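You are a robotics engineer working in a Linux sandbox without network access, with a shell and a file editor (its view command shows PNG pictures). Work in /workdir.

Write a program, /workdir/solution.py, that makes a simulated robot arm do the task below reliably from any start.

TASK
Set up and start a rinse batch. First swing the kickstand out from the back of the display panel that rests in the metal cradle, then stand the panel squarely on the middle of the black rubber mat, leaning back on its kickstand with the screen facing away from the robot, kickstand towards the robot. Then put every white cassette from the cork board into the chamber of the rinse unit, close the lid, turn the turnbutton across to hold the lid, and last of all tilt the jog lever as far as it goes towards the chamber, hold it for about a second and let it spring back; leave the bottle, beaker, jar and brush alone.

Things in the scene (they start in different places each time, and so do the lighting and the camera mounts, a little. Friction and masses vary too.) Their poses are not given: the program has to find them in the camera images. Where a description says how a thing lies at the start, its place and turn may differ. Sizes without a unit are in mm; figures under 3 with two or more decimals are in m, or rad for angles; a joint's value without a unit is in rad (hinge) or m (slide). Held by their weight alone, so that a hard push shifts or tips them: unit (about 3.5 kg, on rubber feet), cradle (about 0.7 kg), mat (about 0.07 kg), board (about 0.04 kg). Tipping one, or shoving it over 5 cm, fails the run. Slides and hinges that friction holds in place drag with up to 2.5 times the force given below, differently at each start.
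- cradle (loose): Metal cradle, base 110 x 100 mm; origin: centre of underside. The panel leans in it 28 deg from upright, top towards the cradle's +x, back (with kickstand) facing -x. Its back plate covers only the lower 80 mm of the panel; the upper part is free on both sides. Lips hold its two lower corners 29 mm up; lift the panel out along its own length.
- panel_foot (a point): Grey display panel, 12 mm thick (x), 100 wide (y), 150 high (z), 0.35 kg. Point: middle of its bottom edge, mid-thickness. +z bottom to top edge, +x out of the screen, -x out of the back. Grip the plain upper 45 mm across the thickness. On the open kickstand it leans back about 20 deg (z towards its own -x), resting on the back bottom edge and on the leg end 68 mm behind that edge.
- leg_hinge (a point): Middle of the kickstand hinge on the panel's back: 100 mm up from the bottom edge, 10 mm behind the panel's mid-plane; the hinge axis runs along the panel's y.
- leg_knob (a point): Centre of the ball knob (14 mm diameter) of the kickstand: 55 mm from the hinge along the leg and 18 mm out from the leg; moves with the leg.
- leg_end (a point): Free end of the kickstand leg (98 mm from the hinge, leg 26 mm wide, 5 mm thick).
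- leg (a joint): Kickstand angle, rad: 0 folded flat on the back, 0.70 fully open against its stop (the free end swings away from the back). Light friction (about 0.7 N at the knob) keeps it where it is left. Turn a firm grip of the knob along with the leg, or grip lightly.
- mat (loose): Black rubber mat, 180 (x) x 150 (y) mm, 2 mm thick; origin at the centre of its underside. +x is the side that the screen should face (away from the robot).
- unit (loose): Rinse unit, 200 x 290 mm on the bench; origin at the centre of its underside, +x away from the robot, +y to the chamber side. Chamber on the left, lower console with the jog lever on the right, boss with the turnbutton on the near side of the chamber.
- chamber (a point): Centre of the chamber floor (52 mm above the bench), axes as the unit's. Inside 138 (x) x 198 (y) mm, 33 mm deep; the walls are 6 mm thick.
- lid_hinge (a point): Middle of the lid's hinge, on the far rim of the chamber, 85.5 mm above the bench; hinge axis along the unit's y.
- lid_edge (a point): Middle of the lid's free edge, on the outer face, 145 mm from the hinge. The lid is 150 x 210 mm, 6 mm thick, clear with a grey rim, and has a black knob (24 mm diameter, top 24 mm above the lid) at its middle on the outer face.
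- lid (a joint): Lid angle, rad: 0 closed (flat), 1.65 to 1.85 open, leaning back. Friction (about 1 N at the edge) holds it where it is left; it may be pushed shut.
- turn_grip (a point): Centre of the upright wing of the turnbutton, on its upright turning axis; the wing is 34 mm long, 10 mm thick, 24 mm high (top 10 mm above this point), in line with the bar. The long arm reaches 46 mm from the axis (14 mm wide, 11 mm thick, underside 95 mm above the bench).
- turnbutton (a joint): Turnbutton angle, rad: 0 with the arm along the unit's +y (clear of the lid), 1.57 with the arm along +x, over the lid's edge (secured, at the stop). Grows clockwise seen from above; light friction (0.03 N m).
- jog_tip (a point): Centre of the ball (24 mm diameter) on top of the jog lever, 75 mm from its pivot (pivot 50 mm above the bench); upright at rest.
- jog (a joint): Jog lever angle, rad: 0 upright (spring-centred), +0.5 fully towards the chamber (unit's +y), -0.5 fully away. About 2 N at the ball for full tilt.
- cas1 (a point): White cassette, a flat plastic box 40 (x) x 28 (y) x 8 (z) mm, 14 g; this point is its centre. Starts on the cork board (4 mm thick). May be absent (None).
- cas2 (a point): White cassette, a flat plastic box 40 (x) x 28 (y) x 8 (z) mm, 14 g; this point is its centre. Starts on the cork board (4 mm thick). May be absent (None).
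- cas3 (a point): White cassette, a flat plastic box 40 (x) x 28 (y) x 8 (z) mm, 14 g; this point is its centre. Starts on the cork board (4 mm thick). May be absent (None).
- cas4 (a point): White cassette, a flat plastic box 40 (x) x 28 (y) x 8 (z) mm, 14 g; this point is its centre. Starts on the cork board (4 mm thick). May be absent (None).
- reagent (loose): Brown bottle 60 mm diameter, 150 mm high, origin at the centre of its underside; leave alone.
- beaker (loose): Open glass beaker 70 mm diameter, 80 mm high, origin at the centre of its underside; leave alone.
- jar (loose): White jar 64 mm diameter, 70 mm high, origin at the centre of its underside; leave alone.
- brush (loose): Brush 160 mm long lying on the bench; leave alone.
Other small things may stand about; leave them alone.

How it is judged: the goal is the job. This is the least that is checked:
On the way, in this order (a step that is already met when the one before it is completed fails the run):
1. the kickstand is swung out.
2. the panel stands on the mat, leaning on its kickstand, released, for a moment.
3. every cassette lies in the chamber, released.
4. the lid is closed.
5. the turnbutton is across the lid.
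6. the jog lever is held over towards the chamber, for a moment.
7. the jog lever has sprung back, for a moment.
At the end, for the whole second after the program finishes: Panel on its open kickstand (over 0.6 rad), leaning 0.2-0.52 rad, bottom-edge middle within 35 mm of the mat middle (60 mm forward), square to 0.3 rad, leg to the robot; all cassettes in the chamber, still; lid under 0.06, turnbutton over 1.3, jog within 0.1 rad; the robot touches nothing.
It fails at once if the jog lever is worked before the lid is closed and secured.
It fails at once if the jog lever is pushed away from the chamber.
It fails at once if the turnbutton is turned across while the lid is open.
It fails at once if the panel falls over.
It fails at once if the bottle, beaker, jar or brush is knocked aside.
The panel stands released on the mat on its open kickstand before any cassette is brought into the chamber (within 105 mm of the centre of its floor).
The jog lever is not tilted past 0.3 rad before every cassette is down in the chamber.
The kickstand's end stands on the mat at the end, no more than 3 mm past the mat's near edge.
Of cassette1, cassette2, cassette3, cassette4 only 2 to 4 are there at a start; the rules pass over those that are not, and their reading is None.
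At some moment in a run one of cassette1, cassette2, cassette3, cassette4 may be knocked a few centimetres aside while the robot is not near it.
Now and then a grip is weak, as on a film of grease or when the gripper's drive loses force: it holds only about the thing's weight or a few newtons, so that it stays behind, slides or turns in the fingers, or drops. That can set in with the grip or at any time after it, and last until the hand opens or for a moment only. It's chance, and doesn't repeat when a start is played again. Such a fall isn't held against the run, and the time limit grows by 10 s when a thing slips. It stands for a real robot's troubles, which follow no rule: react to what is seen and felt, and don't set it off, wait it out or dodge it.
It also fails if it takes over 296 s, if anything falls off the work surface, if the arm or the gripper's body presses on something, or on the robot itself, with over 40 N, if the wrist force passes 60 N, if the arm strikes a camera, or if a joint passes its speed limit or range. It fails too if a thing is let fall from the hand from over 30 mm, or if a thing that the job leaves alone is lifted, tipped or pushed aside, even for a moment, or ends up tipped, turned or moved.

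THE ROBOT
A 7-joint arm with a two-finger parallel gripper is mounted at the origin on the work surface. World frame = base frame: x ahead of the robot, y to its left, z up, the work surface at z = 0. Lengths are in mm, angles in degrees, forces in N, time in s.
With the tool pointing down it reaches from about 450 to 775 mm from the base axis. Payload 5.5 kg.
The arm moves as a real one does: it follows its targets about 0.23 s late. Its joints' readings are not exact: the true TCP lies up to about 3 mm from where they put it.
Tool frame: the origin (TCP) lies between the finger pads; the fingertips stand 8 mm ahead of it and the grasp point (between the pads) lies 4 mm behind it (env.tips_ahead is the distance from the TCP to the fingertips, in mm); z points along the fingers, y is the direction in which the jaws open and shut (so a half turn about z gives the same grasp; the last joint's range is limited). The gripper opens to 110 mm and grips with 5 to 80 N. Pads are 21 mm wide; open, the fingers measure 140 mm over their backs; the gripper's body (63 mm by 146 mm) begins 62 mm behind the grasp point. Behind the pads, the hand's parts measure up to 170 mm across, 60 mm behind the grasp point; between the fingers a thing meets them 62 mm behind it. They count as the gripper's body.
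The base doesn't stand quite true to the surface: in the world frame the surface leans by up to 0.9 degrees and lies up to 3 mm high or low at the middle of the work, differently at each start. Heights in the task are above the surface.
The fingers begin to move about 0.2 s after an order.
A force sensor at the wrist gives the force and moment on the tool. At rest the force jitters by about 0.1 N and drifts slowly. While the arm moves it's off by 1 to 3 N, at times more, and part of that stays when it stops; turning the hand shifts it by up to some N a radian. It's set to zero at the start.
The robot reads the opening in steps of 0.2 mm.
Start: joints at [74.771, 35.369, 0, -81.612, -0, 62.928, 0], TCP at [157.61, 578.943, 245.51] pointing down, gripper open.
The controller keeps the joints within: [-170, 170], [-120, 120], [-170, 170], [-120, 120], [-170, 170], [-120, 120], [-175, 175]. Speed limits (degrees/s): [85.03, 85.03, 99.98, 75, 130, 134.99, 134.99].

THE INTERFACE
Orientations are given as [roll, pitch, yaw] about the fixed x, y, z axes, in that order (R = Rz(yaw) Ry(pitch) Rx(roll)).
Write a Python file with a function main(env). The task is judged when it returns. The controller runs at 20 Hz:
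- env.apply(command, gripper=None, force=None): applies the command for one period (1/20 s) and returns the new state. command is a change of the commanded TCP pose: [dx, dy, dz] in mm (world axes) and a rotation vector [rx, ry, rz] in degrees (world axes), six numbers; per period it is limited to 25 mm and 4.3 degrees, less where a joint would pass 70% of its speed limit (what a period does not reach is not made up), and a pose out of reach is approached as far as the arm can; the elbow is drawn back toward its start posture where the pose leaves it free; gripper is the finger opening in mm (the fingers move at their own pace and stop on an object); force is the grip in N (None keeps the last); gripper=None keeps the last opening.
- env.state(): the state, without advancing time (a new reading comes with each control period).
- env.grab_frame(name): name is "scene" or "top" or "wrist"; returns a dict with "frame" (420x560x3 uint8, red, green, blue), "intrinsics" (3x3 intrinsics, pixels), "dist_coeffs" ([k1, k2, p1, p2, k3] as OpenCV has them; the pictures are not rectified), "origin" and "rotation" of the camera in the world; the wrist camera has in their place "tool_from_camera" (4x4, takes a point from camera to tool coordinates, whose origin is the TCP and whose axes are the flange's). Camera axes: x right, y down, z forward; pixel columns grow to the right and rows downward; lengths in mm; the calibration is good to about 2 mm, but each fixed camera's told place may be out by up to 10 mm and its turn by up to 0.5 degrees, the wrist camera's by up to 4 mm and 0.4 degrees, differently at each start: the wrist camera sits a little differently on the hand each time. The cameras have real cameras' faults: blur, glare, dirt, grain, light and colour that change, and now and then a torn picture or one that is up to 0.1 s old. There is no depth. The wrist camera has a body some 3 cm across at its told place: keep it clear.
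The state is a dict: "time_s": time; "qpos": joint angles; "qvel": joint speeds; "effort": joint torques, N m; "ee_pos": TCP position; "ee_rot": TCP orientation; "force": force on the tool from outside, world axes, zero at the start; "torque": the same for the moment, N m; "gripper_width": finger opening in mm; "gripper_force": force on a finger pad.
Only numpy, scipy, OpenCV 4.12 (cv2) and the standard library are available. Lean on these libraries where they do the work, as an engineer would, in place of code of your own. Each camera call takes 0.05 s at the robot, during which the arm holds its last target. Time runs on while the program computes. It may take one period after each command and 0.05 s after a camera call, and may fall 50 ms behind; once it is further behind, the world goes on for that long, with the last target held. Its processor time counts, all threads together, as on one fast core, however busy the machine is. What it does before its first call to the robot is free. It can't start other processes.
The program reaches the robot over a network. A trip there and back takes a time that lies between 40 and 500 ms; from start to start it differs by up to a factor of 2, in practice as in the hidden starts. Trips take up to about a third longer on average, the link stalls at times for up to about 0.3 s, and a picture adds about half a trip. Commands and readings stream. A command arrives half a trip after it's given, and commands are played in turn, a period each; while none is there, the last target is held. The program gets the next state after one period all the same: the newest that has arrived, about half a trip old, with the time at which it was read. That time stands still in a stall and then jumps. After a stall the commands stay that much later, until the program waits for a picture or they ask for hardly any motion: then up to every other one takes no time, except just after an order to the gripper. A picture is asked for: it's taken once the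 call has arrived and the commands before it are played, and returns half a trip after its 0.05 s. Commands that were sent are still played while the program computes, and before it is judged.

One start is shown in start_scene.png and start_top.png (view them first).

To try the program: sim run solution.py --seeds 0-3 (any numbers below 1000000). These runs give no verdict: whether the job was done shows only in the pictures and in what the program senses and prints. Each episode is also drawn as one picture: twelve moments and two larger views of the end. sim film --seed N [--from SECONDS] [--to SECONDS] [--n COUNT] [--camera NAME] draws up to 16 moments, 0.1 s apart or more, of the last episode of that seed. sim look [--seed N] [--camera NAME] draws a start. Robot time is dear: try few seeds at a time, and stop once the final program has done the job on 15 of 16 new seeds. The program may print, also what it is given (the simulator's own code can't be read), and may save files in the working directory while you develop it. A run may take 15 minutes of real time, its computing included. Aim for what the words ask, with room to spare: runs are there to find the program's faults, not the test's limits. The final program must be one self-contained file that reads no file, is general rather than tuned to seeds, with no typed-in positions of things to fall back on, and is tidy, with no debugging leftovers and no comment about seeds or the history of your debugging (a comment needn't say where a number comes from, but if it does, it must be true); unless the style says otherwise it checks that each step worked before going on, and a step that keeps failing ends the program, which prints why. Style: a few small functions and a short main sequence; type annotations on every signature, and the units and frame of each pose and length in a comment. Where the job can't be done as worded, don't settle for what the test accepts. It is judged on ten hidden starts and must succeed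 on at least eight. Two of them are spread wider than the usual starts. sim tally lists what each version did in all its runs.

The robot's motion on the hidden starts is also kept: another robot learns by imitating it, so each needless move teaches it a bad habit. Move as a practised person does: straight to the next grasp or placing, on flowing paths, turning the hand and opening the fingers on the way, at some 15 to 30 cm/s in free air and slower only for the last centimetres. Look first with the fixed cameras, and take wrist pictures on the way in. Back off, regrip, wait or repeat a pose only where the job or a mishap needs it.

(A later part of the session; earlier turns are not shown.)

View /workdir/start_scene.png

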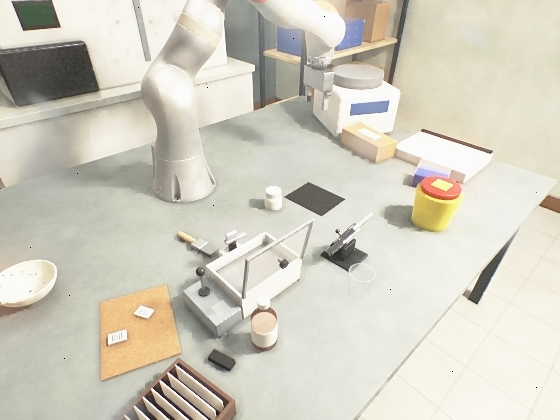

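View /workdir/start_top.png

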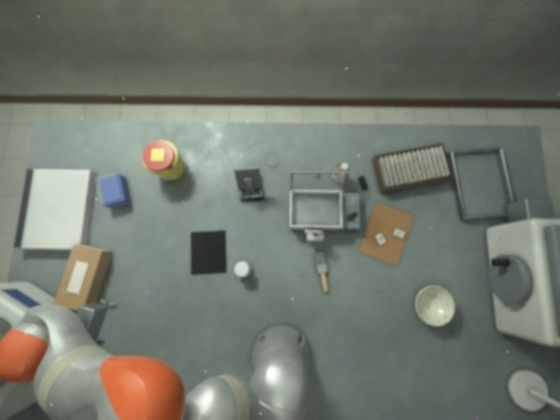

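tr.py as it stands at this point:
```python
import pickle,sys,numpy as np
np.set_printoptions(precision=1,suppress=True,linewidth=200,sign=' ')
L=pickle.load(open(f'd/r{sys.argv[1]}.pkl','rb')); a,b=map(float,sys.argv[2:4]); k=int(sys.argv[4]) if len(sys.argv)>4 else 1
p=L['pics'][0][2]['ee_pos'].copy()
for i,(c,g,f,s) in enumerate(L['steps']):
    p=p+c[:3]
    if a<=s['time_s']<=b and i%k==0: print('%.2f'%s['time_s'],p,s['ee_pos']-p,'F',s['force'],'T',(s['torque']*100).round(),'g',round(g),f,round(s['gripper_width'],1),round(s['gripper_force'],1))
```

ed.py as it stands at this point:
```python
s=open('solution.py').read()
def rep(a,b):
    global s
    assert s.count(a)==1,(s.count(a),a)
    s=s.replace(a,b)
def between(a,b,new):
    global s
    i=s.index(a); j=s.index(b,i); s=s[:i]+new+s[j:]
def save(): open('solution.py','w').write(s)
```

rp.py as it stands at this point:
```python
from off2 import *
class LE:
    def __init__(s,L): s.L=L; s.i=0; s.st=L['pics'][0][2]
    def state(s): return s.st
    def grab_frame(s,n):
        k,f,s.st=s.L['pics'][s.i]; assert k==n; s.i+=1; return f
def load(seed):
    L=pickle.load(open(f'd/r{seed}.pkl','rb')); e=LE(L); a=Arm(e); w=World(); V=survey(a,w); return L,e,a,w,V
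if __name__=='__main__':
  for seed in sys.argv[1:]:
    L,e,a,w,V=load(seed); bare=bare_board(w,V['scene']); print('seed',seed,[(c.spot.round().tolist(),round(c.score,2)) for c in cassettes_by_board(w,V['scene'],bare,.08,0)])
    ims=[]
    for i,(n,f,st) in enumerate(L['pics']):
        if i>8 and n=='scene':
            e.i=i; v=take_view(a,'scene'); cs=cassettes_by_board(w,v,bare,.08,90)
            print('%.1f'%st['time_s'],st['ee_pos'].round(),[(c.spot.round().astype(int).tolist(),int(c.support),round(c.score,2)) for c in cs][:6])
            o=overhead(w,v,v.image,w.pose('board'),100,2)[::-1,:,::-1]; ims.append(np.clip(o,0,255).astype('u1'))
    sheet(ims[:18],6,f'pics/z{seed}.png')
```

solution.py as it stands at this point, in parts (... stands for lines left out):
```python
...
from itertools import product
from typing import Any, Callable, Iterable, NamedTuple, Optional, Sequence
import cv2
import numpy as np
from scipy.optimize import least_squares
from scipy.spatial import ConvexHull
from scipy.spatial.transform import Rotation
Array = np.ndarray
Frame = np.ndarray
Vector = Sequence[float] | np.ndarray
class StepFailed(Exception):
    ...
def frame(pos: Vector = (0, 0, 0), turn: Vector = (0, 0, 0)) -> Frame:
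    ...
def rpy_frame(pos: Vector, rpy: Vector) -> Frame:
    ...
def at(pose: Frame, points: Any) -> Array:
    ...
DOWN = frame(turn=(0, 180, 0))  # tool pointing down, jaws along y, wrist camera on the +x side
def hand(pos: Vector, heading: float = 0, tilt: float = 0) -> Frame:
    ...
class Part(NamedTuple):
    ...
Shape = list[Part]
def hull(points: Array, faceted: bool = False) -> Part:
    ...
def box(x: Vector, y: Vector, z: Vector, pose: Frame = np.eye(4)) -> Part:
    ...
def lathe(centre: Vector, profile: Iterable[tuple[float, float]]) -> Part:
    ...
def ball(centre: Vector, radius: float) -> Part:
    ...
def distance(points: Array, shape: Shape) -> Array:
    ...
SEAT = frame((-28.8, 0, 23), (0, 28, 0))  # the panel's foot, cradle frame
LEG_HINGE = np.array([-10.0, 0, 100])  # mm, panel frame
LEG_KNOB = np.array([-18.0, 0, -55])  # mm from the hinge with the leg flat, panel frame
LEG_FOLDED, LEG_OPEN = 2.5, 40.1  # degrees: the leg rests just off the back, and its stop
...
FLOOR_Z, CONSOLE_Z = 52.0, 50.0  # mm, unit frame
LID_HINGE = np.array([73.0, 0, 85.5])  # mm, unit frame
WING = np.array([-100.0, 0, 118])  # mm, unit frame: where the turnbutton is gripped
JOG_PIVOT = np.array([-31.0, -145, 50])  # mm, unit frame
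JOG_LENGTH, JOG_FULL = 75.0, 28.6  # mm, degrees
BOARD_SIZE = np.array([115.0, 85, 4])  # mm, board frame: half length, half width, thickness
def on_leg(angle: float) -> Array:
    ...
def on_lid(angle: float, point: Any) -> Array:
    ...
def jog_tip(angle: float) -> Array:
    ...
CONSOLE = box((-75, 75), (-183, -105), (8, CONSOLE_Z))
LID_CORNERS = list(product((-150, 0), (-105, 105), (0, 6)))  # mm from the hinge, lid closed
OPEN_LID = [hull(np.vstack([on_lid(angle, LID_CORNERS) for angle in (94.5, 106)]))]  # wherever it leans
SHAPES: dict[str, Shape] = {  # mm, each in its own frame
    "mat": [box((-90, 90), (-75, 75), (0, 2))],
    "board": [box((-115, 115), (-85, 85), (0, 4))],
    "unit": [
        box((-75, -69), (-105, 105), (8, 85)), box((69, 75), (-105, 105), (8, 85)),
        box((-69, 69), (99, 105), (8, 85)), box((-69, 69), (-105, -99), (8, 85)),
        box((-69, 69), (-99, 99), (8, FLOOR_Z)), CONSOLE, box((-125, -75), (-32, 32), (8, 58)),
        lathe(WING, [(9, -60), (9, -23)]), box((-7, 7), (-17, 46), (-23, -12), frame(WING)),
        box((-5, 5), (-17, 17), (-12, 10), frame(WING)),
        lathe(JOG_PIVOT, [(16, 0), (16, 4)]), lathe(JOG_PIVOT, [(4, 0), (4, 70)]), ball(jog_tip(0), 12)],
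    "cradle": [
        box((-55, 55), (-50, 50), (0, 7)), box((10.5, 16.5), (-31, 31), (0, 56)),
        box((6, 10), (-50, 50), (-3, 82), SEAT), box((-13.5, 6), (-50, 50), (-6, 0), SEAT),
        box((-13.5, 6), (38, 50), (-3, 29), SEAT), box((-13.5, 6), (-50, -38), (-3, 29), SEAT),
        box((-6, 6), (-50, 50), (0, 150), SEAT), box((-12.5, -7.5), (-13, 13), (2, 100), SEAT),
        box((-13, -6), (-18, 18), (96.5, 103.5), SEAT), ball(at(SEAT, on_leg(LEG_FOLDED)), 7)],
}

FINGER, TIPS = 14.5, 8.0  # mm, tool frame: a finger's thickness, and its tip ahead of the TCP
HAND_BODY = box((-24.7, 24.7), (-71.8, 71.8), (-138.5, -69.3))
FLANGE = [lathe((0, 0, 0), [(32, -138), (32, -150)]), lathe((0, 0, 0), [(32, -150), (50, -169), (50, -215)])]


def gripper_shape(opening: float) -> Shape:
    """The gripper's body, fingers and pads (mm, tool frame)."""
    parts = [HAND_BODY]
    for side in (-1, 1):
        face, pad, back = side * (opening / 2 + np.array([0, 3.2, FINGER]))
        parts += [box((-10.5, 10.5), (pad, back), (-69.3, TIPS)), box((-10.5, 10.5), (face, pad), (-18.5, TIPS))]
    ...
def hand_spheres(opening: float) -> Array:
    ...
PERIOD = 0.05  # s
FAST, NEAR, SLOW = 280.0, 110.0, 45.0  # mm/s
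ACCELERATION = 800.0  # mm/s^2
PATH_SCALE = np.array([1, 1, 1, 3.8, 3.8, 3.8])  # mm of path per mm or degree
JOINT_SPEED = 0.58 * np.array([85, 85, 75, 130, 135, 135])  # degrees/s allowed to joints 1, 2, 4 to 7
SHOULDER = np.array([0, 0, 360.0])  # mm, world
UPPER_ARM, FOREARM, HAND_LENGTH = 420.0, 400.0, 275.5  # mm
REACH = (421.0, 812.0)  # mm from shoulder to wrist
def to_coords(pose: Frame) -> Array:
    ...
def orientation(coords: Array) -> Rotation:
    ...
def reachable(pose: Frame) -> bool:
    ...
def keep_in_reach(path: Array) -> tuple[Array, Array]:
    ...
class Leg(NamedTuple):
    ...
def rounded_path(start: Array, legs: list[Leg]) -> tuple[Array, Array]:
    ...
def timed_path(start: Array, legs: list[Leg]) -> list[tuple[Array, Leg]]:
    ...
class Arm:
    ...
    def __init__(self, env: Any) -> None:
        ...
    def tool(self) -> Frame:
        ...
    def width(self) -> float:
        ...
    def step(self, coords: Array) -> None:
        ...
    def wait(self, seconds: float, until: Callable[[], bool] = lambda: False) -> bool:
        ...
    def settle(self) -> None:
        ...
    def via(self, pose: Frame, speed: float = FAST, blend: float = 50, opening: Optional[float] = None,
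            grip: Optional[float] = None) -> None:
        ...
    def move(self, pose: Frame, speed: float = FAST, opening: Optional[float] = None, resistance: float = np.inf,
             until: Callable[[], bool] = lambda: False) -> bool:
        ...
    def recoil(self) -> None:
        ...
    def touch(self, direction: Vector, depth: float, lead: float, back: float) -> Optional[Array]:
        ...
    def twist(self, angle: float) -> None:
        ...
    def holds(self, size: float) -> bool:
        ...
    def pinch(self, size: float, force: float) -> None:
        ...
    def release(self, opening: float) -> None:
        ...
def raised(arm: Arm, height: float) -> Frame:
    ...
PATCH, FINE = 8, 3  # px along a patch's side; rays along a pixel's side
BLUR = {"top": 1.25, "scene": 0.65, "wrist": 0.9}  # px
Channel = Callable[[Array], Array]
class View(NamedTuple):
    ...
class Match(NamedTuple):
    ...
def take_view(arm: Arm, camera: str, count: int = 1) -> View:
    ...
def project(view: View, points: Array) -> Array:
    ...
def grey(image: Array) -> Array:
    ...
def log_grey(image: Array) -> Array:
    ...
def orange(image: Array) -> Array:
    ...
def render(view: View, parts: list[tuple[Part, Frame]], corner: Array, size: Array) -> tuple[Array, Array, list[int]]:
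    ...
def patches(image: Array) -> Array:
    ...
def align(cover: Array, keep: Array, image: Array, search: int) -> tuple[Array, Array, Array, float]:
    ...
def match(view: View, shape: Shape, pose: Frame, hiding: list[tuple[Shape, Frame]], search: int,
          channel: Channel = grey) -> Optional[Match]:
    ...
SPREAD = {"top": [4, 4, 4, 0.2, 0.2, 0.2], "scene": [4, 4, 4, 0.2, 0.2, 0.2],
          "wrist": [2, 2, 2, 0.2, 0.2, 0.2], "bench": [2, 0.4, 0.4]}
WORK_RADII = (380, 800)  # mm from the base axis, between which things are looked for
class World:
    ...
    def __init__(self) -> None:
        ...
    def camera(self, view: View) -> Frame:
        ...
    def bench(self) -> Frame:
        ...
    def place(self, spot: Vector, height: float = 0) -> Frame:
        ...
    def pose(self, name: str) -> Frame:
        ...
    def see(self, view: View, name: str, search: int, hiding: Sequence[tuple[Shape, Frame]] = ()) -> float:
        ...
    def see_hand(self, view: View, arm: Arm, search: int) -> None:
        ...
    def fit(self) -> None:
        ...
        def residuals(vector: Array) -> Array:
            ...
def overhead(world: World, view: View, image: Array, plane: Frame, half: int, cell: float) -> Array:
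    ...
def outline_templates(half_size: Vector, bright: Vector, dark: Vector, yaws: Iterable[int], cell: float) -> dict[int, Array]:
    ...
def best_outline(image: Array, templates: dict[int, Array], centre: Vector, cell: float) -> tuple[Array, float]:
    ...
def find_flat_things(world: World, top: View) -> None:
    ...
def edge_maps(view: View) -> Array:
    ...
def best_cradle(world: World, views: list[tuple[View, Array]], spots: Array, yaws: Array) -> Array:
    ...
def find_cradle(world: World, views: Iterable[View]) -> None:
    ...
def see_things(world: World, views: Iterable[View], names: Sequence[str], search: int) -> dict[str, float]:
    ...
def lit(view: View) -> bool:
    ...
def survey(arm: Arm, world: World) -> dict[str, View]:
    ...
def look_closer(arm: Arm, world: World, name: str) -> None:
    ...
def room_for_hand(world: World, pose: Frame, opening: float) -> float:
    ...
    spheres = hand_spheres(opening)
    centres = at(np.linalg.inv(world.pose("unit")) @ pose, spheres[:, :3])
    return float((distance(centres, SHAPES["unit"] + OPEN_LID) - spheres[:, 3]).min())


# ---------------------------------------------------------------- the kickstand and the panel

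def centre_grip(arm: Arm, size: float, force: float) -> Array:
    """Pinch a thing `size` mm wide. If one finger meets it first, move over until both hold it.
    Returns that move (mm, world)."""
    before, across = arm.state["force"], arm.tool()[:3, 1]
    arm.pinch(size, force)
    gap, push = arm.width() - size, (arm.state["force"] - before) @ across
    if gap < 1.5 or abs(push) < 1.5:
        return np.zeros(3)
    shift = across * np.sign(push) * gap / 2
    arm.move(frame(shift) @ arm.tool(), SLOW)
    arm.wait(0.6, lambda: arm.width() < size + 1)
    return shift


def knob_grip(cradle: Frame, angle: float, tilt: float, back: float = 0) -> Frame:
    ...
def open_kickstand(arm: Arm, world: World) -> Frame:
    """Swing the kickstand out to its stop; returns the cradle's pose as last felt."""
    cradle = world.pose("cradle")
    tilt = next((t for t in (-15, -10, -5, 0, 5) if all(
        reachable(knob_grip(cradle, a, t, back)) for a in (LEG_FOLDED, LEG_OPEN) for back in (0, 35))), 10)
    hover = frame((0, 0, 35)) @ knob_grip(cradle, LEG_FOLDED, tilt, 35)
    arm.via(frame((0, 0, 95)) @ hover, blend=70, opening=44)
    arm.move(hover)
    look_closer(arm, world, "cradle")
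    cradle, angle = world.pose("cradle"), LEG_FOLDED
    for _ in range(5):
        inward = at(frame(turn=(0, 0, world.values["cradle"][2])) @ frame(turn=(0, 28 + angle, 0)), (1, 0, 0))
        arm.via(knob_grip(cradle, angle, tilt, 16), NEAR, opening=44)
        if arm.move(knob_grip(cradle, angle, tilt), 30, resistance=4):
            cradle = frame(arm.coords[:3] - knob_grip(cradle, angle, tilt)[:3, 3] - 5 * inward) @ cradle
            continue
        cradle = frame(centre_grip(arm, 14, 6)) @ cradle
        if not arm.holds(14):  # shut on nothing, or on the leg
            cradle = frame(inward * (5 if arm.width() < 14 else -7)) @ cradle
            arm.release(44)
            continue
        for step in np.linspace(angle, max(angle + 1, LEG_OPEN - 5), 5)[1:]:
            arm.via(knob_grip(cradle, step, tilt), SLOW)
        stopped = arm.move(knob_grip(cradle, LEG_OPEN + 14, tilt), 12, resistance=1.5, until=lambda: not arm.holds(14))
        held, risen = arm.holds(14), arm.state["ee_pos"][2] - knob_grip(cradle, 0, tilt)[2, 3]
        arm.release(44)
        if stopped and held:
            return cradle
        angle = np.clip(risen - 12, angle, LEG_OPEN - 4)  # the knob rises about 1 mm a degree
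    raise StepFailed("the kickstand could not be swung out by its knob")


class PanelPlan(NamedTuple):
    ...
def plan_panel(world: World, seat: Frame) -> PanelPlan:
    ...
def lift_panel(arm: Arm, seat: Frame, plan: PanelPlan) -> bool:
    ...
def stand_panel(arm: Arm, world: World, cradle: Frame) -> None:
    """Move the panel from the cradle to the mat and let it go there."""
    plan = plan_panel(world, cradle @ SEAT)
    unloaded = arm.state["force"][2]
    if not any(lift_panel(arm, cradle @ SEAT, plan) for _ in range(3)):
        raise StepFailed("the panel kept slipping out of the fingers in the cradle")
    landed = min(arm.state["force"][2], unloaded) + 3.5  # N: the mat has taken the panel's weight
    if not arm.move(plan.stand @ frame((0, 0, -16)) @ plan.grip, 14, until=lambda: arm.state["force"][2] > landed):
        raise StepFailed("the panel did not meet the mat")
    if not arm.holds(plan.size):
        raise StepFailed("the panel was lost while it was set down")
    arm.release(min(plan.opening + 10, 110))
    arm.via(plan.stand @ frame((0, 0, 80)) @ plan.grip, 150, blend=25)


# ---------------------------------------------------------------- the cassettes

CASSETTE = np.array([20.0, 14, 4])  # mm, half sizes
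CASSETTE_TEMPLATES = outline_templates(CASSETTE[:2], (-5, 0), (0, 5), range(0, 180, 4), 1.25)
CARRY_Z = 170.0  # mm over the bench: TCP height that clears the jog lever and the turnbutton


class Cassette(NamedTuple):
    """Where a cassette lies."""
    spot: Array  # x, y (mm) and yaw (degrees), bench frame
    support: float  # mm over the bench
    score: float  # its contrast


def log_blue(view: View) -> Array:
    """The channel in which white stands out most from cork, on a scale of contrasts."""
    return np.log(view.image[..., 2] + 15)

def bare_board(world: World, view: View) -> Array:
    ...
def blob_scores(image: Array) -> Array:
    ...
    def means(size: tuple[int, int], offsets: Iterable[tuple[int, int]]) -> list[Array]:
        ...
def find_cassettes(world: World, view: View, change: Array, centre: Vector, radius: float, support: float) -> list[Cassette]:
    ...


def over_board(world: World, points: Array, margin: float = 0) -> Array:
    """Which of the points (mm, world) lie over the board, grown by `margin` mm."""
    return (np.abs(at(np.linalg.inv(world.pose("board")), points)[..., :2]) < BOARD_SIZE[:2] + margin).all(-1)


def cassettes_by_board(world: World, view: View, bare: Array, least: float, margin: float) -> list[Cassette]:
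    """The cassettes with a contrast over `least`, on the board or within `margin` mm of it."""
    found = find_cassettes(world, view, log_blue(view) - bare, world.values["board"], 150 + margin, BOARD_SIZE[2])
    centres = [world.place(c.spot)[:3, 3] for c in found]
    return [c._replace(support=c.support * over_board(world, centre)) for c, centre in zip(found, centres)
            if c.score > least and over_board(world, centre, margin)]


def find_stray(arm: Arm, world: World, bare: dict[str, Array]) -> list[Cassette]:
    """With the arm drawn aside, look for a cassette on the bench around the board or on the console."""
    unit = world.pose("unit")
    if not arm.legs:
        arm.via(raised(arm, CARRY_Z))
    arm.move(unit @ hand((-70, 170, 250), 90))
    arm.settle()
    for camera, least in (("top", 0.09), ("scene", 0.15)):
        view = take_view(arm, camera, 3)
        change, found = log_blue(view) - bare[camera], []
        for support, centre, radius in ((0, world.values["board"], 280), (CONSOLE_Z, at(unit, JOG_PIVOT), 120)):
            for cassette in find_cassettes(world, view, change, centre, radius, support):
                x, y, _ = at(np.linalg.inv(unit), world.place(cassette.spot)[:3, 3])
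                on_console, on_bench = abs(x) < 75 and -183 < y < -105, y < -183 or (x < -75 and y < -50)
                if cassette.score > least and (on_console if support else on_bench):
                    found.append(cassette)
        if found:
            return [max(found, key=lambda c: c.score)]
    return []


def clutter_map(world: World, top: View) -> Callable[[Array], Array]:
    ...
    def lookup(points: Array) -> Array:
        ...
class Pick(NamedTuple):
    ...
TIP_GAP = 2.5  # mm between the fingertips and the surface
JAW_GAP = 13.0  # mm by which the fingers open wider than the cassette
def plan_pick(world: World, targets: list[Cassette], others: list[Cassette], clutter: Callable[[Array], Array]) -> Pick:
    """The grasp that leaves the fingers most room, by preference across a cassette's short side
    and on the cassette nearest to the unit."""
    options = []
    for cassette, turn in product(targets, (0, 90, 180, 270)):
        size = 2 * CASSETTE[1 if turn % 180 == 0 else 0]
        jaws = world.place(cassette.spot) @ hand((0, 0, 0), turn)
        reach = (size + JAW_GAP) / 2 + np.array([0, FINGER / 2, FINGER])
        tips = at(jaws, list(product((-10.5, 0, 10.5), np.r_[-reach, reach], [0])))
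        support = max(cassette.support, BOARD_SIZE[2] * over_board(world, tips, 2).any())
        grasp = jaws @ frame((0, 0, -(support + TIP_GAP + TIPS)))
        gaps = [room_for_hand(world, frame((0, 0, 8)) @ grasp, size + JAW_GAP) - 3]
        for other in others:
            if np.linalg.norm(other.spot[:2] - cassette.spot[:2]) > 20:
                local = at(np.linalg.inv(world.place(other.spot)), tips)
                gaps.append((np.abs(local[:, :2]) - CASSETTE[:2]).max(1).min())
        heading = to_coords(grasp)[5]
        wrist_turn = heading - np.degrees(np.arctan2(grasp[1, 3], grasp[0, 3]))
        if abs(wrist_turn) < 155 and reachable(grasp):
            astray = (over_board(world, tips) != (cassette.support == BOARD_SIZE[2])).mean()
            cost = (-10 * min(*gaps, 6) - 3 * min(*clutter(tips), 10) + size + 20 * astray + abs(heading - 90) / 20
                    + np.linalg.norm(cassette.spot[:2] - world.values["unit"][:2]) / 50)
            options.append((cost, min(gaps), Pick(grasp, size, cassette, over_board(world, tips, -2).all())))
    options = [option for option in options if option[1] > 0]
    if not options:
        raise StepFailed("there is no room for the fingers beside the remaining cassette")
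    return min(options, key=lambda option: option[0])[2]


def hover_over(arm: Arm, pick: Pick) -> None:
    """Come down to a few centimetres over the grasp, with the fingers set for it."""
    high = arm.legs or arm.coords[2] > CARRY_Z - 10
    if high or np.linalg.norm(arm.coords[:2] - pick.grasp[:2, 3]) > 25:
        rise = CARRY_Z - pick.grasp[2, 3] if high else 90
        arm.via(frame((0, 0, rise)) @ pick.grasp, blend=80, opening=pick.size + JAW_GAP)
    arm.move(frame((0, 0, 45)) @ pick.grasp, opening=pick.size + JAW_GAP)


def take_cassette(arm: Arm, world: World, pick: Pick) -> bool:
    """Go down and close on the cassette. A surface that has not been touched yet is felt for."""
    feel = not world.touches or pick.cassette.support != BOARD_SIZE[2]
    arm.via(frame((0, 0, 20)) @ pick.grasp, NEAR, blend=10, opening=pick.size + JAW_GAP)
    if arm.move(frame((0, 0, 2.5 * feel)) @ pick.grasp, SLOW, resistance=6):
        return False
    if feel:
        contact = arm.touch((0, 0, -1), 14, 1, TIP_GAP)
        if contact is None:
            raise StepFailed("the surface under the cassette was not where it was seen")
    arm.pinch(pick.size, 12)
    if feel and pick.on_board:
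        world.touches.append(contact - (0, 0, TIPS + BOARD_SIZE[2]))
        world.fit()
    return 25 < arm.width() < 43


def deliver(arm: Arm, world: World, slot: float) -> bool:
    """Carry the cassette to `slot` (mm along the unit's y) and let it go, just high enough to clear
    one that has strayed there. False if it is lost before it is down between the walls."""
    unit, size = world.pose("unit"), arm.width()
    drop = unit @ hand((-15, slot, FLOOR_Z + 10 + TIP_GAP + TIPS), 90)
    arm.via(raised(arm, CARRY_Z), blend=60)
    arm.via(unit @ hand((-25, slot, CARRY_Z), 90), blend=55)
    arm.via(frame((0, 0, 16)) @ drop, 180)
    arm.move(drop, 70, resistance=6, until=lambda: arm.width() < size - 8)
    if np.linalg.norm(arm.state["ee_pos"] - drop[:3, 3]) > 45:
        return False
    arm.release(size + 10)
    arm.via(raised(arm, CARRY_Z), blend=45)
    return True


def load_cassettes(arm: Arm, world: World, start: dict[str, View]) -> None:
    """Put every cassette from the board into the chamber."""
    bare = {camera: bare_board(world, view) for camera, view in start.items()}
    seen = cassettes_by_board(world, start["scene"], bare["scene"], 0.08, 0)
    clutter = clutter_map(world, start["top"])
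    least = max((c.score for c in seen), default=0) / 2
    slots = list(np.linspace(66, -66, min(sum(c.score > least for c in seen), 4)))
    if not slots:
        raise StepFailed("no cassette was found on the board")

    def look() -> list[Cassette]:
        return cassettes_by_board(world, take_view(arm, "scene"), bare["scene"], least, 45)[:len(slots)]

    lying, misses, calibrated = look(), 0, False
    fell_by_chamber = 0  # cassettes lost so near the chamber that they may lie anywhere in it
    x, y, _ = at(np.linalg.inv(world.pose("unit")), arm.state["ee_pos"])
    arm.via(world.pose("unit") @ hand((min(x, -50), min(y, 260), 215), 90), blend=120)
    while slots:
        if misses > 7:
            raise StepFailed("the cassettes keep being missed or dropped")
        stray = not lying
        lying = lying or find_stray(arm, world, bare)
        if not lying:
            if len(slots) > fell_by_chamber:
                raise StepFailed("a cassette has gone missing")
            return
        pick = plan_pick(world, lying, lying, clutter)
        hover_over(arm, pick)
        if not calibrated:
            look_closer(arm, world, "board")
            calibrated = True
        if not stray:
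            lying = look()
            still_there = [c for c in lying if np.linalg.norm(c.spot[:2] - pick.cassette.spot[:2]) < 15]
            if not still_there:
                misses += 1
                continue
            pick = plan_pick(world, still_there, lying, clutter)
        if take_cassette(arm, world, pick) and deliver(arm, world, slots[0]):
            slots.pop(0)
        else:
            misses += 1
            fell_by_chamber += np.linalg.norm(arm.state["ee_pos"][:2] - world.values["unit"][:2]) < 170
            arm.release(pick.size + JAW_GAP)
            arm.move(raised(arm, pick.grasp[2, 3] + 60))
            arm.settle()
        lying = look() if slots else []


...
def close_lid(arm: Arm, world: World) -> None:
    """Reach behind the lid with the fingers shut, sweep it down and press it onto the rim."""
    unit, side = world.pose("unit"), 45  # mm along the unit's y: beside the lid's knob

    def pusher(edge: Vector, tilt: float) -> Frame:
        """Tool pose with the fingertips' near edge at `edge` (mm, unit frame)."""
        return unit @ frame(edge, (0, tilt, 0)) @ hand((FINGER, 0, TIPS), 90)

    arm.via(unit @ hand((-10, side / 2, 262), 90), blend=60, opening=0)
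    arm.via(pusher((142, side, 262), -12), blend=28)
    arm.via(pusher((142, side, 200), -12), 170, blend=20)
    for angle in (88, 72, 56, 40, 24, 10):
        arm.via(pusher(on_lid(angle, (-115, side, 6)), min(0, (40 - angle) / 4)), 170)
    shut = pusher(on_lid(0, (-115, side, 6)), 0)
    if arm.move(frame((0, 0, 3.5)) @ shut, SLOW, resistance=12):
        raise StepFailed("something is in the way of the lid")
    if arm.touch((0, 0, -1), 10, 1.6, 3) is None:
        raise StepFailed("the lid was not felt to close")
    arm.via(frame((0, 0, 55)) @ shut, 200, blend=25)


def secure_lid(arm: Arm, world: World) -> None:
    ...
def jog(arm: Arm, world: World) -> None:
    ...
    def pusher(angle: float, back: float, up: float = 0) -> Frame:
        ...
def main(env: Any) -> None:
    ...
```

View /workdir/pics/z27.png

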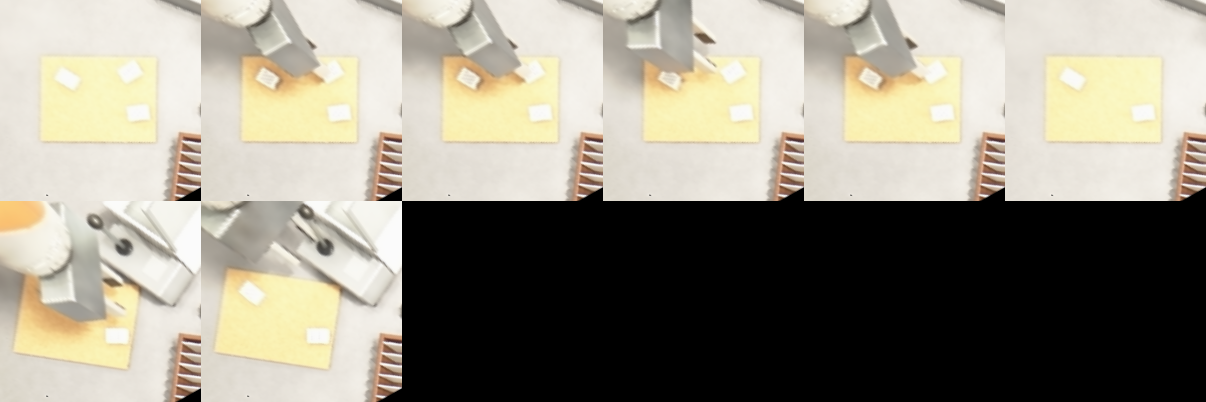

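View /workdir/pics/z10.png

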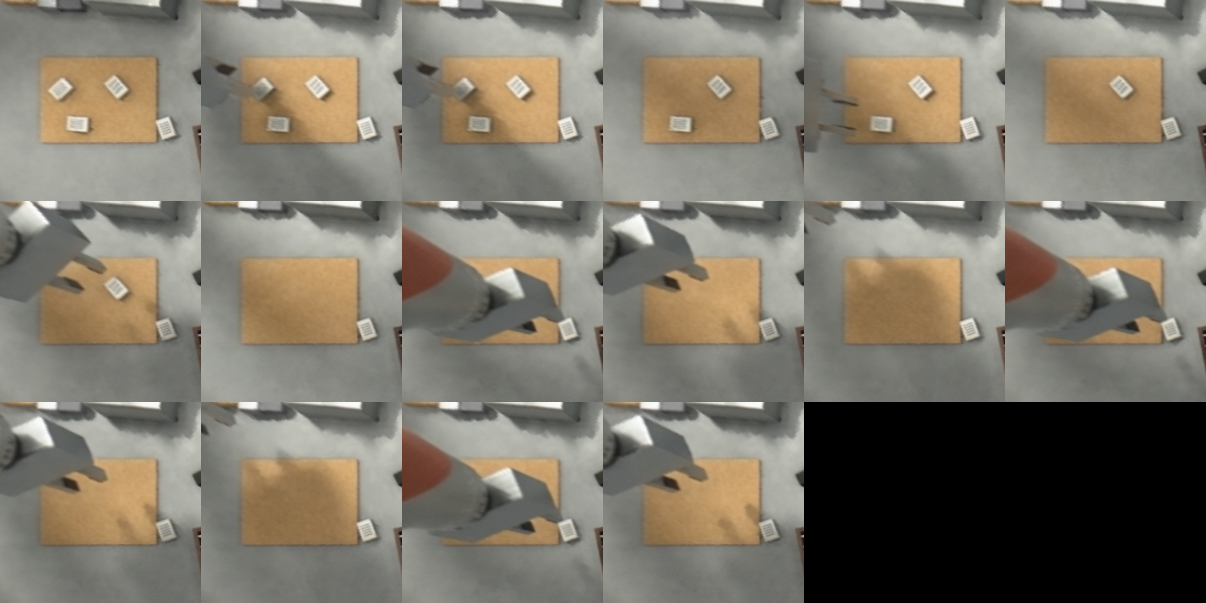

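```bash
cd /workdir && cat > wk.py <<'E'
import pickle,glob,sys,numpy as np
for p in ([f'd/r{s}.pkl' for s in sys.argv[1:]] or sorted(glob.glob('d/r*.pkl'))):
    L=pickle.load(open(p,'rb')); S=L['steps']; out=[]; cur=None
    for i,(c,g,f,s) in enumerate(S):
        ok=i>12 and all(x[1]==0 for x in S[i-7:i+1]) and s['gripper_width']>5 and abs(S[i-1][3]['gripper_width']-s['gripper_width'])<.5 and s['gripper_force']<.6*min(x[2] for x in S[i-12:i+1])
        if ok:
            if cur is None: cur=[s['time_s'],0,s['gripper_width'],f,[]]
            cur[1]=s['time_s']; cur[4].append(s['gripper_force'])
        elif cur: 
            if len(cur[4])>1: out.append('%.1f-%.1f w%.0f f%.0f got%.1f'%(*cur[:4],np.median(cur[4])))
            cur=None
    print(p,out)
E
python3 wk.py; sed -n '/^def plan_panel/,/^def lift_panel/p' solution.py | head -3; python3 tr.py 22 68.5 75 2 | cut -c1-130
```

```text
d/r1.pkl ['42.5-42.6 w38 f20 got0.0']
d/r10.pkl []
d/r12.pkl ['29.9-33.3 w28 f12 got5.9', '41.4-41.5 w28 f12 got1.3']
d/r13.pkl ['42.0-42.1 w28 f12 got2.0']
d/r18.pkl ['64.3-64.3 w42 f10 got0.0']
d/r2.pkl []
d/r22.pkl ['7.2-7.2 w21 f6 got0.6']
d/r24.pkl ['36.4-36.7 w28 f12 got0.7']
d/r27.pkl ['37.1-39.9 w28 f12 got1.5']
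d/r28.pkl []
d/r3.pkl []
d/r5.pkl ['74.6-74.6 w41 f10 got0.0']
d/r6.pkl ['45.0-45.0 w28 f20 got5.2']
d/r7.pkl ['39.4-39.6 w28 f12 got0.5']
def plan_panel(world: World, seat: Frame) -> PanelPlan:
    """The plainest grip that the arm reaches both at the cradle (`seat`: the panel's pose) and at
    the mat: across the thickness, rolled sideways if need be, or else across the width."""
68.53 [ 505.2  121.1   99.7] [ 0.   0.   1.5] F [ 0.6  0.   0.6] T [ 0. -9.  1.] g 0 12 0.4 0.2
68.62 [ 505.2  121.1   99.4] [ 0.   0.   1.4] F [ 0.3  0.1  0.7] T [ 0. -7.  0.] g 0 12 0.4 0.2
68.72 [ 505.2  121.1   99. ] [-0.   0.   1.4] F [ 0.1  0.   0.8] T [-0. -3.  1.] g 0 12 0.4 0.2
68.84 [ 505.2  121.1   98.7] [-0.  -0.   1.3] F [ 0.  -0.1  0.8] T [-2.  0.  0.] g 0 12 0.4 0.2
68.92 [ 505.2  121.1   98.3] [-0.   0.   1.5] F [-0.1 -0.2  0.9] T [-1.  2.  0.] g 0 12 0.4 0.2
69.04 [ 505.2  121.1   98.1] [-0.1  0.   1.4] F [-0.2 -0.1  1.1] T [-2.  4.  0.] g 0 12 0.4 0.2
69.14 [ 505.2  121.1   97.8] [-0.1 -0.   1.4] F [-0.  -0.   0.8] T [-1.  5.  1.] g 0 12 0.4 0.2
69.23 [ 505.2  121.1   97.4] [-0.  -0.   1.4] F [-0.3  0.2  0.9] T [-2.  4.  0.] g 0 12 0.4 0.2
69.33 [ 505.2  121.1   97.2] [-0.1 -0.   1.4] F [-0.3  0.2  0.9] T [-1.  5.  1.] g 0 12 0.4 0.2
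69.43 [ 505.2  121.1   96.9] [-0.  -0.   1.4] F [-0.2 -0.   1. ] T [-0.  5.  1.] g 0 12 0.4 0.2
69.53 [ 505.2  121.1   96.5] [-0.1  0.   1.4] F [-0.3 -0.   0.8] T [-1.  5.  1.] g 0 12 0.4 0.3
69.64 [ 505.2  121.1   96.2] [-0.1  0.   1.4] F [-0.5  0.1  1. ] T [-1.  6.  1.] g 0 12 0.4 0.3
69.72 [ 505.2  121.1   95.9] [-0.1 -0.   1.4] F [-1.7 -0.1  5.7] T [-3. 26.  1.] g 0 12 0.4 2.8
69.83 [ 505.2  121.1  102. ] [-0.   0.  -4.8] F [-3.7 -0.5 14.1] T [-11.  66.  -0.] g 0 12 0.4 6.9
69.93 [ 505.2  121.1  109.5] [  0.    0.1 -12.4] F [-5.9 -0.8 21.7] T [-19. 104.  -1.] g 0 12 0.4 10.7
70.03 [ 505.2  121.1  125.4] [  0.1   0.1 -28.5] F [-7.9 -1.2 29.1] T [-27. 141.  -1.] g 0 12 0.4 14.6
70.14 [ 502.4  119.1  143.3] [  2.8   2.  -45.4] F [ 0.3 -0.1 -0.3] T [ 0. -4. -0.] g 0 12 0.4 0.0
70.23 [ 492.1  112.   152.9] [ 13.1   9.1 -52.1] F [-0.1 -0.6 -1.3] T [ 0. -4. -0.] g 42 12 0.4 0.0
70.33 [ 476.7  101.2  155.3] [ 28.5  19.8 -47.7] F [ 0.7 -1.2 -0.9] T [ 1. -3.  0.] g 42 12 0.4 0.0
70.44 [ 461.    90.4  156.8] [ 43.8  30.3 -36.1] F [ 0.8 -0.2  0.4] T [ 2. -7. -0.] g 42 12 0.4 0.0
70.52 [ 446.7   80.4  158. ] [ 56.3  39.1 -27.1] F [ 0.9  2.  -0.5] T [  5. -10.   0.] g 42 12 0.4 0.0
70.63 [ 438.6   74.8  155.1] [ 56.4  38.9 -11.2] F [ 0.9  0.7  2.3] T [ 4. -9.  1.] g 42 12 12.1 0.0
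70.68 [ 436.1   73.1  149. ] [53.6 36.8 -1.4] F [ 0.7  0.9  1.4] T [ 4. -8.  1.] g 42 12 28.9 0.0
70.68 [ 435.5   72.8  142. ] [ 54.1  37.2   5.5] F [ 0.7  0.9  1.4] T [ 4. -8.  1.] g 42 12 28.9 0.0
70.94 [ 435.5   72.7  135. ] [ 20.5  13.6  20.9] F [-0.7 -1.1  1.2] T [-4.  2.  0.] g 42 12 41.9 0.0
71.04 [ 435.4   72.7  128. ] [ 11.2   7.2  26.3] F [-0.9 -1.2  0.4] T [-4.  2.  0.] g 42 12 41.9 0.0
71.13 [ 435.3   72.7  122. ] [  5.9   3.7  28.7] F [-0.8 -0.3  0.7] T [-4.  1.  1.] g 42 12 41.9 0.0
71.22 [ 435.3   72.7  120.1] [  3.    1.8  25.6] F [-0.3 -0.4  1.5] T [-2. -2.  1.] g 42 12 41.9 0.0
71.34 [ 435.3   72.7  120.1] [  1.3   0.7  18.2] F [-0.6 -0.8  0.4] T [-1. -2.  0.] g 34 10 42.1 0.0
71.43 [ 435.3   72.7  120.1] [  0.7   0.4  12.2] F [-0.4  0.2 -0.2] T [-1. -3.  0.] g 26 10 42.1 0.0
71.54 [ 435.3   72.7  120.1] [ 0.3  0.1  6.2] F [-0.2  0.2  0.1] T [-1. -3. -0.] g 18 10 42.1 0.0
71.63 [ 435.3   72.7  120.1] [ 0.1  0.1  3.1] F [-0.2 -0.2  0.1] T [-0. -3. -1.] g 10 10 42.1 0.0
71.73 [ 435.3   72.7  120.1] [ 0.   0.   1.4] F [-0.3 -0.1  0.4] T [-1. -3. -0.] g 0 10 38.5 0.0
71.84 [ 435.3   72.7  120.1] [-0.   0.   0.6] F [-0.1 -0.   0.4] T [-0. -4. -0.] g 0 10 30.5 0.0
71.93 [ 435.3   72.7  120.1] [ 0.   0.   0.3] F [ 0.  -0.1  0.3] T [-1. -4.  0.] g 0 10 23.3 0.0
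72.04 [ 435.3   72.7  120.1] [ 0.1 -0.   0.1] F [ 9.6 -0.9 -1.6] T [ -15. -205.   -8.] g 0 10 14.6 5.4
72.14 [ 435.3   72.7  120.1] [ 0.5 -0.   0.1] F [ 6.8  0.3 -0.8] T [   3. -145.   -3.] g 0 10 10.1 9.9
72.24 [ 436.    72.8  120.3] [-0.2 -0.  -0. ] F [ 6.4 -0.1 -0.7] T [  -5. -130.   -3.] g 0 10 10.1 9.9
72.34 [ 436.    72.7  120.3] [-0.1 -0.  -0. ] F [ 6.2 -0.2 -0.4] T [  -6. -128.   -4.] g 0 10 10.1 9.9
72.43 [ 436.    72.7  120.3] [-0.1 -0.  -0. ] F [ 6.2 -0.1 -0.2] T [  -6. -127.   -4.] g 0 10 10.1 9.9
72.53 [ 436.    72.7  120.3] [-0.1  0.1 -0. ] F [ 4.   1.1  0. ] T [ 21. -80.   1.] g 0 10 9.9 9.9
72.64 [ 436.    72.8  120.3] [-0.1 -0.  -0.1] F [ 1.6  1.3  0. ] T [ 28. -32.   6.] g 0 10 9.9 10.0
72.74 [ 436.    72.8  120.3] [-0.1  0.  -0.1] F [-0.8  1.2  1.9] T [ 29.   6.   6.] g 0 10 9.9 10.0
72.83 [ 436.    72.8  120.3] [-0.2  0.  -0.1] F [-2.   1.3  2.7] T [ 34.  37.   7.] g 0 10 9.9 10.0
72.94 [ 435.7   72.8  120.4] [-0.1 -0.  -0.2] F [-4.2  1.6  5.1] T [ 36.  82.   6.] g 0 10 9.9 10.0
73.02 [ 435.6   72.9  120.4] [ 0.  -0.  -0.2] F [-5.4  2.6  6.8] T [  42.  114.    7.] g 0 10 9.9 10.0
73.12 [ 435.3   72.9  120.4] [ 0.1 -0.1 -0.2] F [-8.3  3.2  9.1] T [  63.  164.    7.] g 0 10 9.9 10.0
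73.24 [ 435.1   73.   120.4] [ 0.1 -0.1 -0.3] F [-9.7  4.7 10.4] T [  89.  204.    7.] g 0 10 9.9 10.0
73.33 [ 434.9   73.2  120.5] [ 0.1 -0.1 -0.3] F [-10.9   5.2  11. ] T [ 118.  213.    7.] g 0 10 9.9 10.0
73.44 [ 434.8   73.2  120.5] [-0.1  0.  -0.3] F [-11.8   7.3   9.7] T [ 154.  220.    6.] g 0 10 9.9 10.0
73.54 [ 434.4   73.4  120.4] [ 0.1 -0.1 -0.2] F [-11.1   9.8   8.3] T [ 189.  216.    6.] g 0 10 9.9 10.0
73.64 [ 434.2   73.6  120.4] [ 0.1 -0.1 -0.2] F [-10.9  10.9   7.4] T [ 222.  206.    5.] g 0 10 10.1 10.0
73.74 [ 434.    73.8  120.4] [ 0.1 -0.2 -0.2] F [-10.4  12.7   6.8] T [ 255.  194.    6.] g 0 10 10.1 10.0
73.84 [ 434.    73.9  120.4] [ 0.1 -0.2 -0.1] F [-7.5 11.4  3.5] T [ 221.  142.    5.] g 0 10 9.9 10.0
73.93 [ 433.9   74.1  120.4] [-0.  -0.1 -0.1] F [-6.1 11.1  3.5] T [ 225.  113.    5.] g 0 10 9.9 10.0
74.03 [ 433.9   74.1  120.4] [-0.1  0.1 -0.1] F [-5.  11.2  1.3] T [ 220.   81.    5.] g 0 10 9.9 10.0
74.14 [ 433.9   74.1  120.4] [-0.2  0.2 -0.1] F [-2.7 11.6 -0.1] T [ 214.   53.    5.] g 0 10 9.9 10.0
74.24 [ 433.9   74.1  120.4] [-0.2  0.4 -0.1] F [-2.4 11.  -1. ] T [ 210.   39.    4.] g 0 10 9.9 10.0
74.33 [ 433.9   74.1  120.4] [-0.2  0.5 -0.1] F [-2.  10.5 -1.6] T [ 207.   32.    5.] g 0 10 9.9 10.0
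74.43 [ 433.9   74.1  120.4] [-0.2  0.5 -0.1] F [-2.1 10.3 -1.3] T [ 205.   30.    5.] g 42 10 9.9 10.0
74.54 [ 433.9   74.1  120.4] [-0.2  0.5 -0.1] F [-1.9 10.2 -1.3] T [ 201.   28.    9.] g 42 10 9.9 10.0
74.64 [ 433.9   74.1  120.4] [-0.2  0.5 -0. ] F [-1.9  9.9 -1. ] T [ 197.   30.   14.] g 42 10 10.1 10.0
74.73 [ 434.   74.  122.] [-0.1  0.1 -1.6] F [ 0.2  0.1  0.3] T [-1. -2. -1.] g 42 10 29.3 0.0
74.84 [ 434.3   73.8  129.4] [-0.4  0.2 -9.1] F [-0.   0.1  0.5] T [-1. -2. -1.] g 42 10 40.8 0.0
74.94 [ 435.    73.4  145.3] [ -1.1   0.7 -24.5] F [-0.1  0.3  0.1] T [ 0. -2. -1.] g 42 10 41.9 0.0
```

```bash
cd /workdir && cp solution.py keep_v64.py && cat > e1.py <<'E'
from ed import *
rep('''FLANGE = [lathe((0, 0, 0), [(32, -138), (32, -150)]), lathe((0, 0, 0), [(32, -150), (50, -169), (50, -215)])]
''','''FLANGE = [lathe((0, 0, 0), [(32, -138), (32, -150)]), lathe((0, 0, 0), [(32, -150), (50, -169), (50, -215)])]
WRIST = lathe((0, 0, 0), [(50, -140), (95, -240), (95, -450)])  # a generous outline
''')
rep('''CARRY_Z = 170.0  # mm over the bench: TCP height that clears the jog lever and the turnbutton
''','''CARRY_Z = 170.0  # mm over the bench: TCP height that clears the jog lever and the turnbutton
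HOVER = 75.0  # mm over a grasp, from where the scene camera still sees the whole cassette
''')
rep('''    score: float  # its contrast

''','''    score: float  # its contrast

    def near(self, other: "Cassette") -> bool:
        """Whether the two lie so close that they must be the same one."""
        return bool(np.linalg.norm(self.spot[:2] - other.spot[:2]) < 18)

''')
rep('''            if np.linalg.norm(other.spot[:2] - cassette.spot[:2]) > 20:''','''            if not other.near(cassette):''')
between('def cassettes_by_board','def find_stray','''def cassettes_by_board(world: World, view: View, bare: Array, margin: float) -> list[Cassette]:
    """Whatever looks like a cassette, on the board or within `margin` mm of it."""
    found = find_cassettes(world, view, log_blue(view) - bare, world.values["board"], 150 + margin, BOARD_SIZE[2])
    centres = [world.place(c.spot)[:3, 3] for c in found]
    return [c._replace(support=c.support * over_board(world, centre))
            for c, centre in zip(found, centres) if over_board(world, centre, margin)]


def look_again(arm: Arm, world: World, bare: Array, least: float, known: list[Cassette]) -> list[Cassette]:
    """The cassettes now by the board, clearest first. A new one needs a contrast of `least`; a
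    known one may have fallen into shade, and is taken on trust where the hand hides it."""
    view = take_view(arm, "scene")

    def hidden(cassette: Cassette) -> bool:
        sight = np.linspace(world.place(cassette.spot)[:3, 3], view.told[:3, 3], 150)
        return distance(at(np.linalg.inv(arm.tool()), sight), gripper_shape(arm.width()) + [WRIST]).min() < 18

    found = [c for c in cassettes_by_board(world, view, bare, 45)
             if c.score > min([least, *(k.score / 2 for k in known if k.near(c))]) and not hidden(c)]
    unseen = [k for k in known if hidden(k) and not any(map(k.near, found))]
    return sorted(found + unseen, key=lambda c: -c.score)


''')
between('def hover_over','def deliver','''def hover_over(arm: Arm, pick: Pick) -> None:
    """Come to rest over the grasp, with the fingers set for it. Any long way is made up high."""
    if arm.legs or np.linalg.norm(arm.coords[:2] - pick.grasp[:2, 3]) > 60:
        if not arm.legs:
            arm.via(raised(arm, CARRY_Z))
        arm.via(frame((0, 0, CARRY_Z - pick.grasp[2, 3])) @ pick.grasp, blend=70, opening=pick.size + JAW_GAP)
    arm.move(frame((0, 0, HOVER)) @ pick.grasp, opening=pick.size + JAW_GAP)


def take_cassette(arm: Arm, world: World, pick: Pick) -> bool:
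    """Go down and close on the cassette. A surface that has not been touched yet is felt for."""
    feel = not world.touches or pick.cassette.support != BOARD_SIZE[2]
    arm.via(frame((0, 0, 20)) @ pick.grasp, 170, blend=10, opening=pick.size + JAW_GAP)
    if arm.move(frame((0, 0, 2.5 * feel)) @ pick.grasp, SLOW, resistance=6):
        return False
    contact = arm.touch((0, 0, -1), 14, 1, TIP_GAP) if feel else None
    if feel and contact is None:
        raise StepFailed("the surface under the cassette was not where it was seen")
    arm.pinch(pick.size, 12)
    held = 25 < arm.width() < 43
    if held and feel and pick.on_board:
        world.touches.append(contact - (0, 0, TIPS + BOARD_SIZE[2]))
        world.fit()
    return held


''')
rep('''    arm.move(drop, 70, resistance=6, until=lambda: arm.width() < size - 8)
    if np.linalg.norm(arm.state["ee_pos"] - drop[:3, 3]) > 45:
''','''    stopped = arm.move(drop, 70, resistance=6, until=lambda: arm.width() < 22)
    if stopped and np.linalg.norm(arm.state["ee_pos"] - drop[:3, 3]) > 45:
''')
rep('''    seen = cassettes_by_board(world, start["scene"], bare["scene"], 0.08, 0)''','''    seen = cassettes_by_board(world, start["scene"], bare["scene"], 0)''')
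between('    def look() -> list','    fell_by_chamber = 0','''    def look(known: list[Cassette]) -> list[Cassette]:
        return look_again(arm, world, bare["scene"], least, known)[:len(slots)]

    lying, misses, calibrated = look([]), 0, False
''')
rep('''            lying = look()
            still_there = [c for c in lying if np.linalg.norm(c.spot[:2] - pick.cassette.spot[:2]) < 15]
''','''            lying = look(lying)
            still_there = list(filter(pick.cassette.near, lying))
''')
rep('''            slots.pop(0)
''','''            slots.pop(0)
            lying = [c for c in lying if not c.near(pick.cassette)]
''')
rep('pick.grasp[2, 3] + 60))','pick.grasp[2, 3] + HOVER))')
rep('lying = look() if slots else []','lying = look([] if stray else lying) if slots else []')
rep('arm.touch((0, 0, -1), 10, 1.6, 3)','arm.touch((0, 0, -1), 10, 1.4, 3)')
save()
E
python3 e1.py; cat > rp2.py <<'E'
from rp import *
for seed in sys.argv[1:]:
    L,e,a,w,V=load(seed); bare=bare_board(w,V['scene']); seen=cassettes_by_board(w,V['scene'],bare,0); least=seen[0].score/2; known=[]
    print(seed,V['scene'].told[:3,3])
    for i,(n,f,st) in enumerate(L['pics']):
        if i>8 and n=='scene':
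            e.i=i; known=look_again(a,w,bare,least,known)
            print('%.1f'%st['time_s'],st['ee_pos'].round(),[(c.spot.round().astype(int).tolist(),int(c.support),round(c.score,2)) for c in known])
E
OMP_NUM_THREADS=1 python3 rp2.py 10 27 13; python3 - <<'E'
import pickle,glob,numpy as np
for p in sorted(glob.glob('/workdir/d/r*.pkl')):
    L=pickle.load(open(p,'rb')); m={n:(a,b) for n,a,b in L['marks'] if n in('centre_grip','lift_panel')}
    a,b=m['centre_grip'][1],m['lift_panel'][1]
    F=[round(s['gripper_force']) for c,g,f,s in L['steps'] if a-.1<=s['time_s']<=b]; print(p[-8:],F[:16],min(F))
E
```

```text
10 [1110.3 -556.5  767.8]
19.7 [450. 301. 116.] [([495, -330, 132], 4, 0.56), ([419, -405, 176], 4, 0.54), ([385, -335, 40], 4, 0.53), ([593, -411, 112], 0, 0.29)]
25.4 [ 386. -335.   55.] [([419, -405, 176], 4, 0.57), ([495, -331, 132], 4, 0.53), ([385, -335, 40], 4, 0.53), ([593, -412, 112], 0, 0.28)]
26.1 [ 386. -335.   55.] [([419, -405, 176], 4, 0.57), ([495, -331, 132], 4, 0.53), ([385, -335, 40], 4, 0.53), ([593, -412, 112], 0, 0.28)]
34.3 [547.  58.  74.] [([419, -405, 176], 4, 0.59), ([495, -330, 132], 4, 0.56), ([593, -412, 112], 0, 0.29)]
37.9 [ 424. -408.   67.] [([419, -405, 176], 4, 0.57), ([495, -331, 132], 4, 0.56), ([593, -412, 112], 0, 0.29)]
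43.5 [544.  14.  74.] [([495, -330, 132], 4, 0.55), ([593, -412, 112], 0, 0.28)]
47.0 [ 499. -334.   68.] [([495, -331, 132], 4, 0.52), ([593, -412, 112], 0, 0.19)]
53.1 [540. -30.  74.] [([593, -412, 112], 0, 0.31)]
56.0 [ 597. -414.   68.] [([593, -412, 112], 0, 0.31)]
57.5 [ 493. -337.   66.] [([593, -412, 112], 0, 0.18)]
59.1 [ 351. -233.   64.] [([593, -412, 112], 0, 0.35)]
61.4 [ 596. -414.   65.] [([593, -412, 112], 0, 0.35)]
62.9 [ 493. -337.   66.] [([593, -412, 112], 0, 0.19)]
64.5 [ 356. -233.   63.] [([593, -412, 112], 0, 0.35)]
66.7 [ 596. -414.   68.] [([593, -412, 112], 0, 0.35)]
68.2 [ 489. -336.   68.] [([593, -412, 112], 0, 0.2)]
27 [1111.7 -547.1  774.3]
21.0 [479. 469. 116.] [([405, -380, 168], 4, 0.21), ([558, -398, 24], 4, 0.21), ([517, -327, 48], 4, 0.19)]
26.2 [ 517. -329.   55.] [([558, -398, 24], 4, 0.25), ([405, -380, 168], 4, 0.21), ([517, -327, 48], 4, 0.19)]
26.7 [ 517. -329.   55.] [([558, -398, 24], 4, 0.25), ([405, -380, 168], 4, 0.21), ([517, -327, 48], 4, 0.19)]
30.7 [ 512. -331.   72.] [([558, -398, 24], 4, 0.23), ([517, -328, 48], 4, 0.21), ([405, -380, 168], 4, 0.21)]
31.7 [ 516. -331.   59.] [([558, -398, 24], 4, 0.25), ([517, -328, 48], 4, 0.21), ([405, -380, 168], 4, 0.21)]
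41.0 [577.  75.  74.] [([405, -380, 168], 4, 0.24), ([558, -398, 24], 4, 0.21)]
43.6 [ 558. -400.   67.] [([534, -453, 16], 4, 0.29), ([503, -315, 160], 4, 0.26), ([405, -380, 168], 4, 0.24), ([558, -398, 24], 4, 0.21)]
45.1 [ 502. -321.   69.] [([379, -414, 160], 4, 0.29), ([534, -453, 20], 4, 0.27), ([502, -316, 160], 4, 0.25)]
13 [1128.8 -561.2  771. ]
21.8 [457. 476. 116.] [([434, -510, 68], 4, 0.55), ([492, -427, 80], 4, 0.55)]
27.5 [ 495. -429.   58.] [([492, -427, 80], 4, 0.55), ([436, -510, 68], 4, 0.41)]
28.2 [ 495. -429.   58.] [([492, -427, 80], 4, 0.55), ([436, -510, 68], 4, 0.41)]
35.8 [540. -62.  73.] [([434, -511, 68], 4, 0.59)]
38.8 [ 436. -511.   69.] [([434, -511, 68], 4, 0.59)]
61.8 [ 510. -324.  207.] []
d/r1.pkl [8, 8, 8, 8, 60, 60, 60, 60, 60, 60, 60, 60, 60, 60, 60, 60] 8
/r10.pkl [1, 8, 8, 8, 8, 8, 8, 40, 40, 40, 40, 40, 40, 40, 40, 40] 1
/r12.pkl [8, 8, 8, 8, 8, 60, 60, 60, 60, 60, 60, 60, 60, 60, 60, 60] 8
/r13.pkl [8, 8, 8, 8, 8, 8, 8, 8, 40, 40, 40, 40, 40, 40, 40, 40] 8
/r18.pkl [8, 8, 8, 8, 40, 40, 40, 40, 40, 40, 40, 40, 40, 40, 40, 40] 8
d/r2.pkl [8, 8, 8, 8, 8, 60, 60, 60, 60, 60, 60, 60, 60, 60, 60, 60] 8
/r22.pkl [8, 8, 8, 8, 8, 8, 8, 8, 40, 40, 40, 40, 40, 40, 40, 40] 8
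/r24.pkl [8, 8, 8, 8, 40, 40, 40, 40, 40, 40, 40, 40, 40, 40, 40, 40] 8
/r27.pkl [5, 8, 8, 8, 8, 8, 8, 40, 40, 40, 40, 40, 40, 40, 40, 40] 5
/r28.pkl [8, 8, 8, 8, 40, 40, 40, 40, 40, 40, 40, 40, 40, 40, 40, 40] 8
d/r3.pkl [8, 8, 8, 8, 8, 60, 60, 60, 60, 60, 60, 60, 60, 60, 60, 60] 8
d/r5.pkl [7, 8, 8, 8, 8, 8, 60, 60, 60, 60, 60, 60, 59, 59, 59, 59] 7
d/r6.pkl [6, 8, 8, 8, 8, 8, 60, 59, 59, 59, 59, 59, 59, 59, 59, 59] 6
d/r7.pkl [8, 8, 8, 8, 8, 8, 8, 40, 40, 40, 40, 40, 40, 40, 40, 40] 8
```

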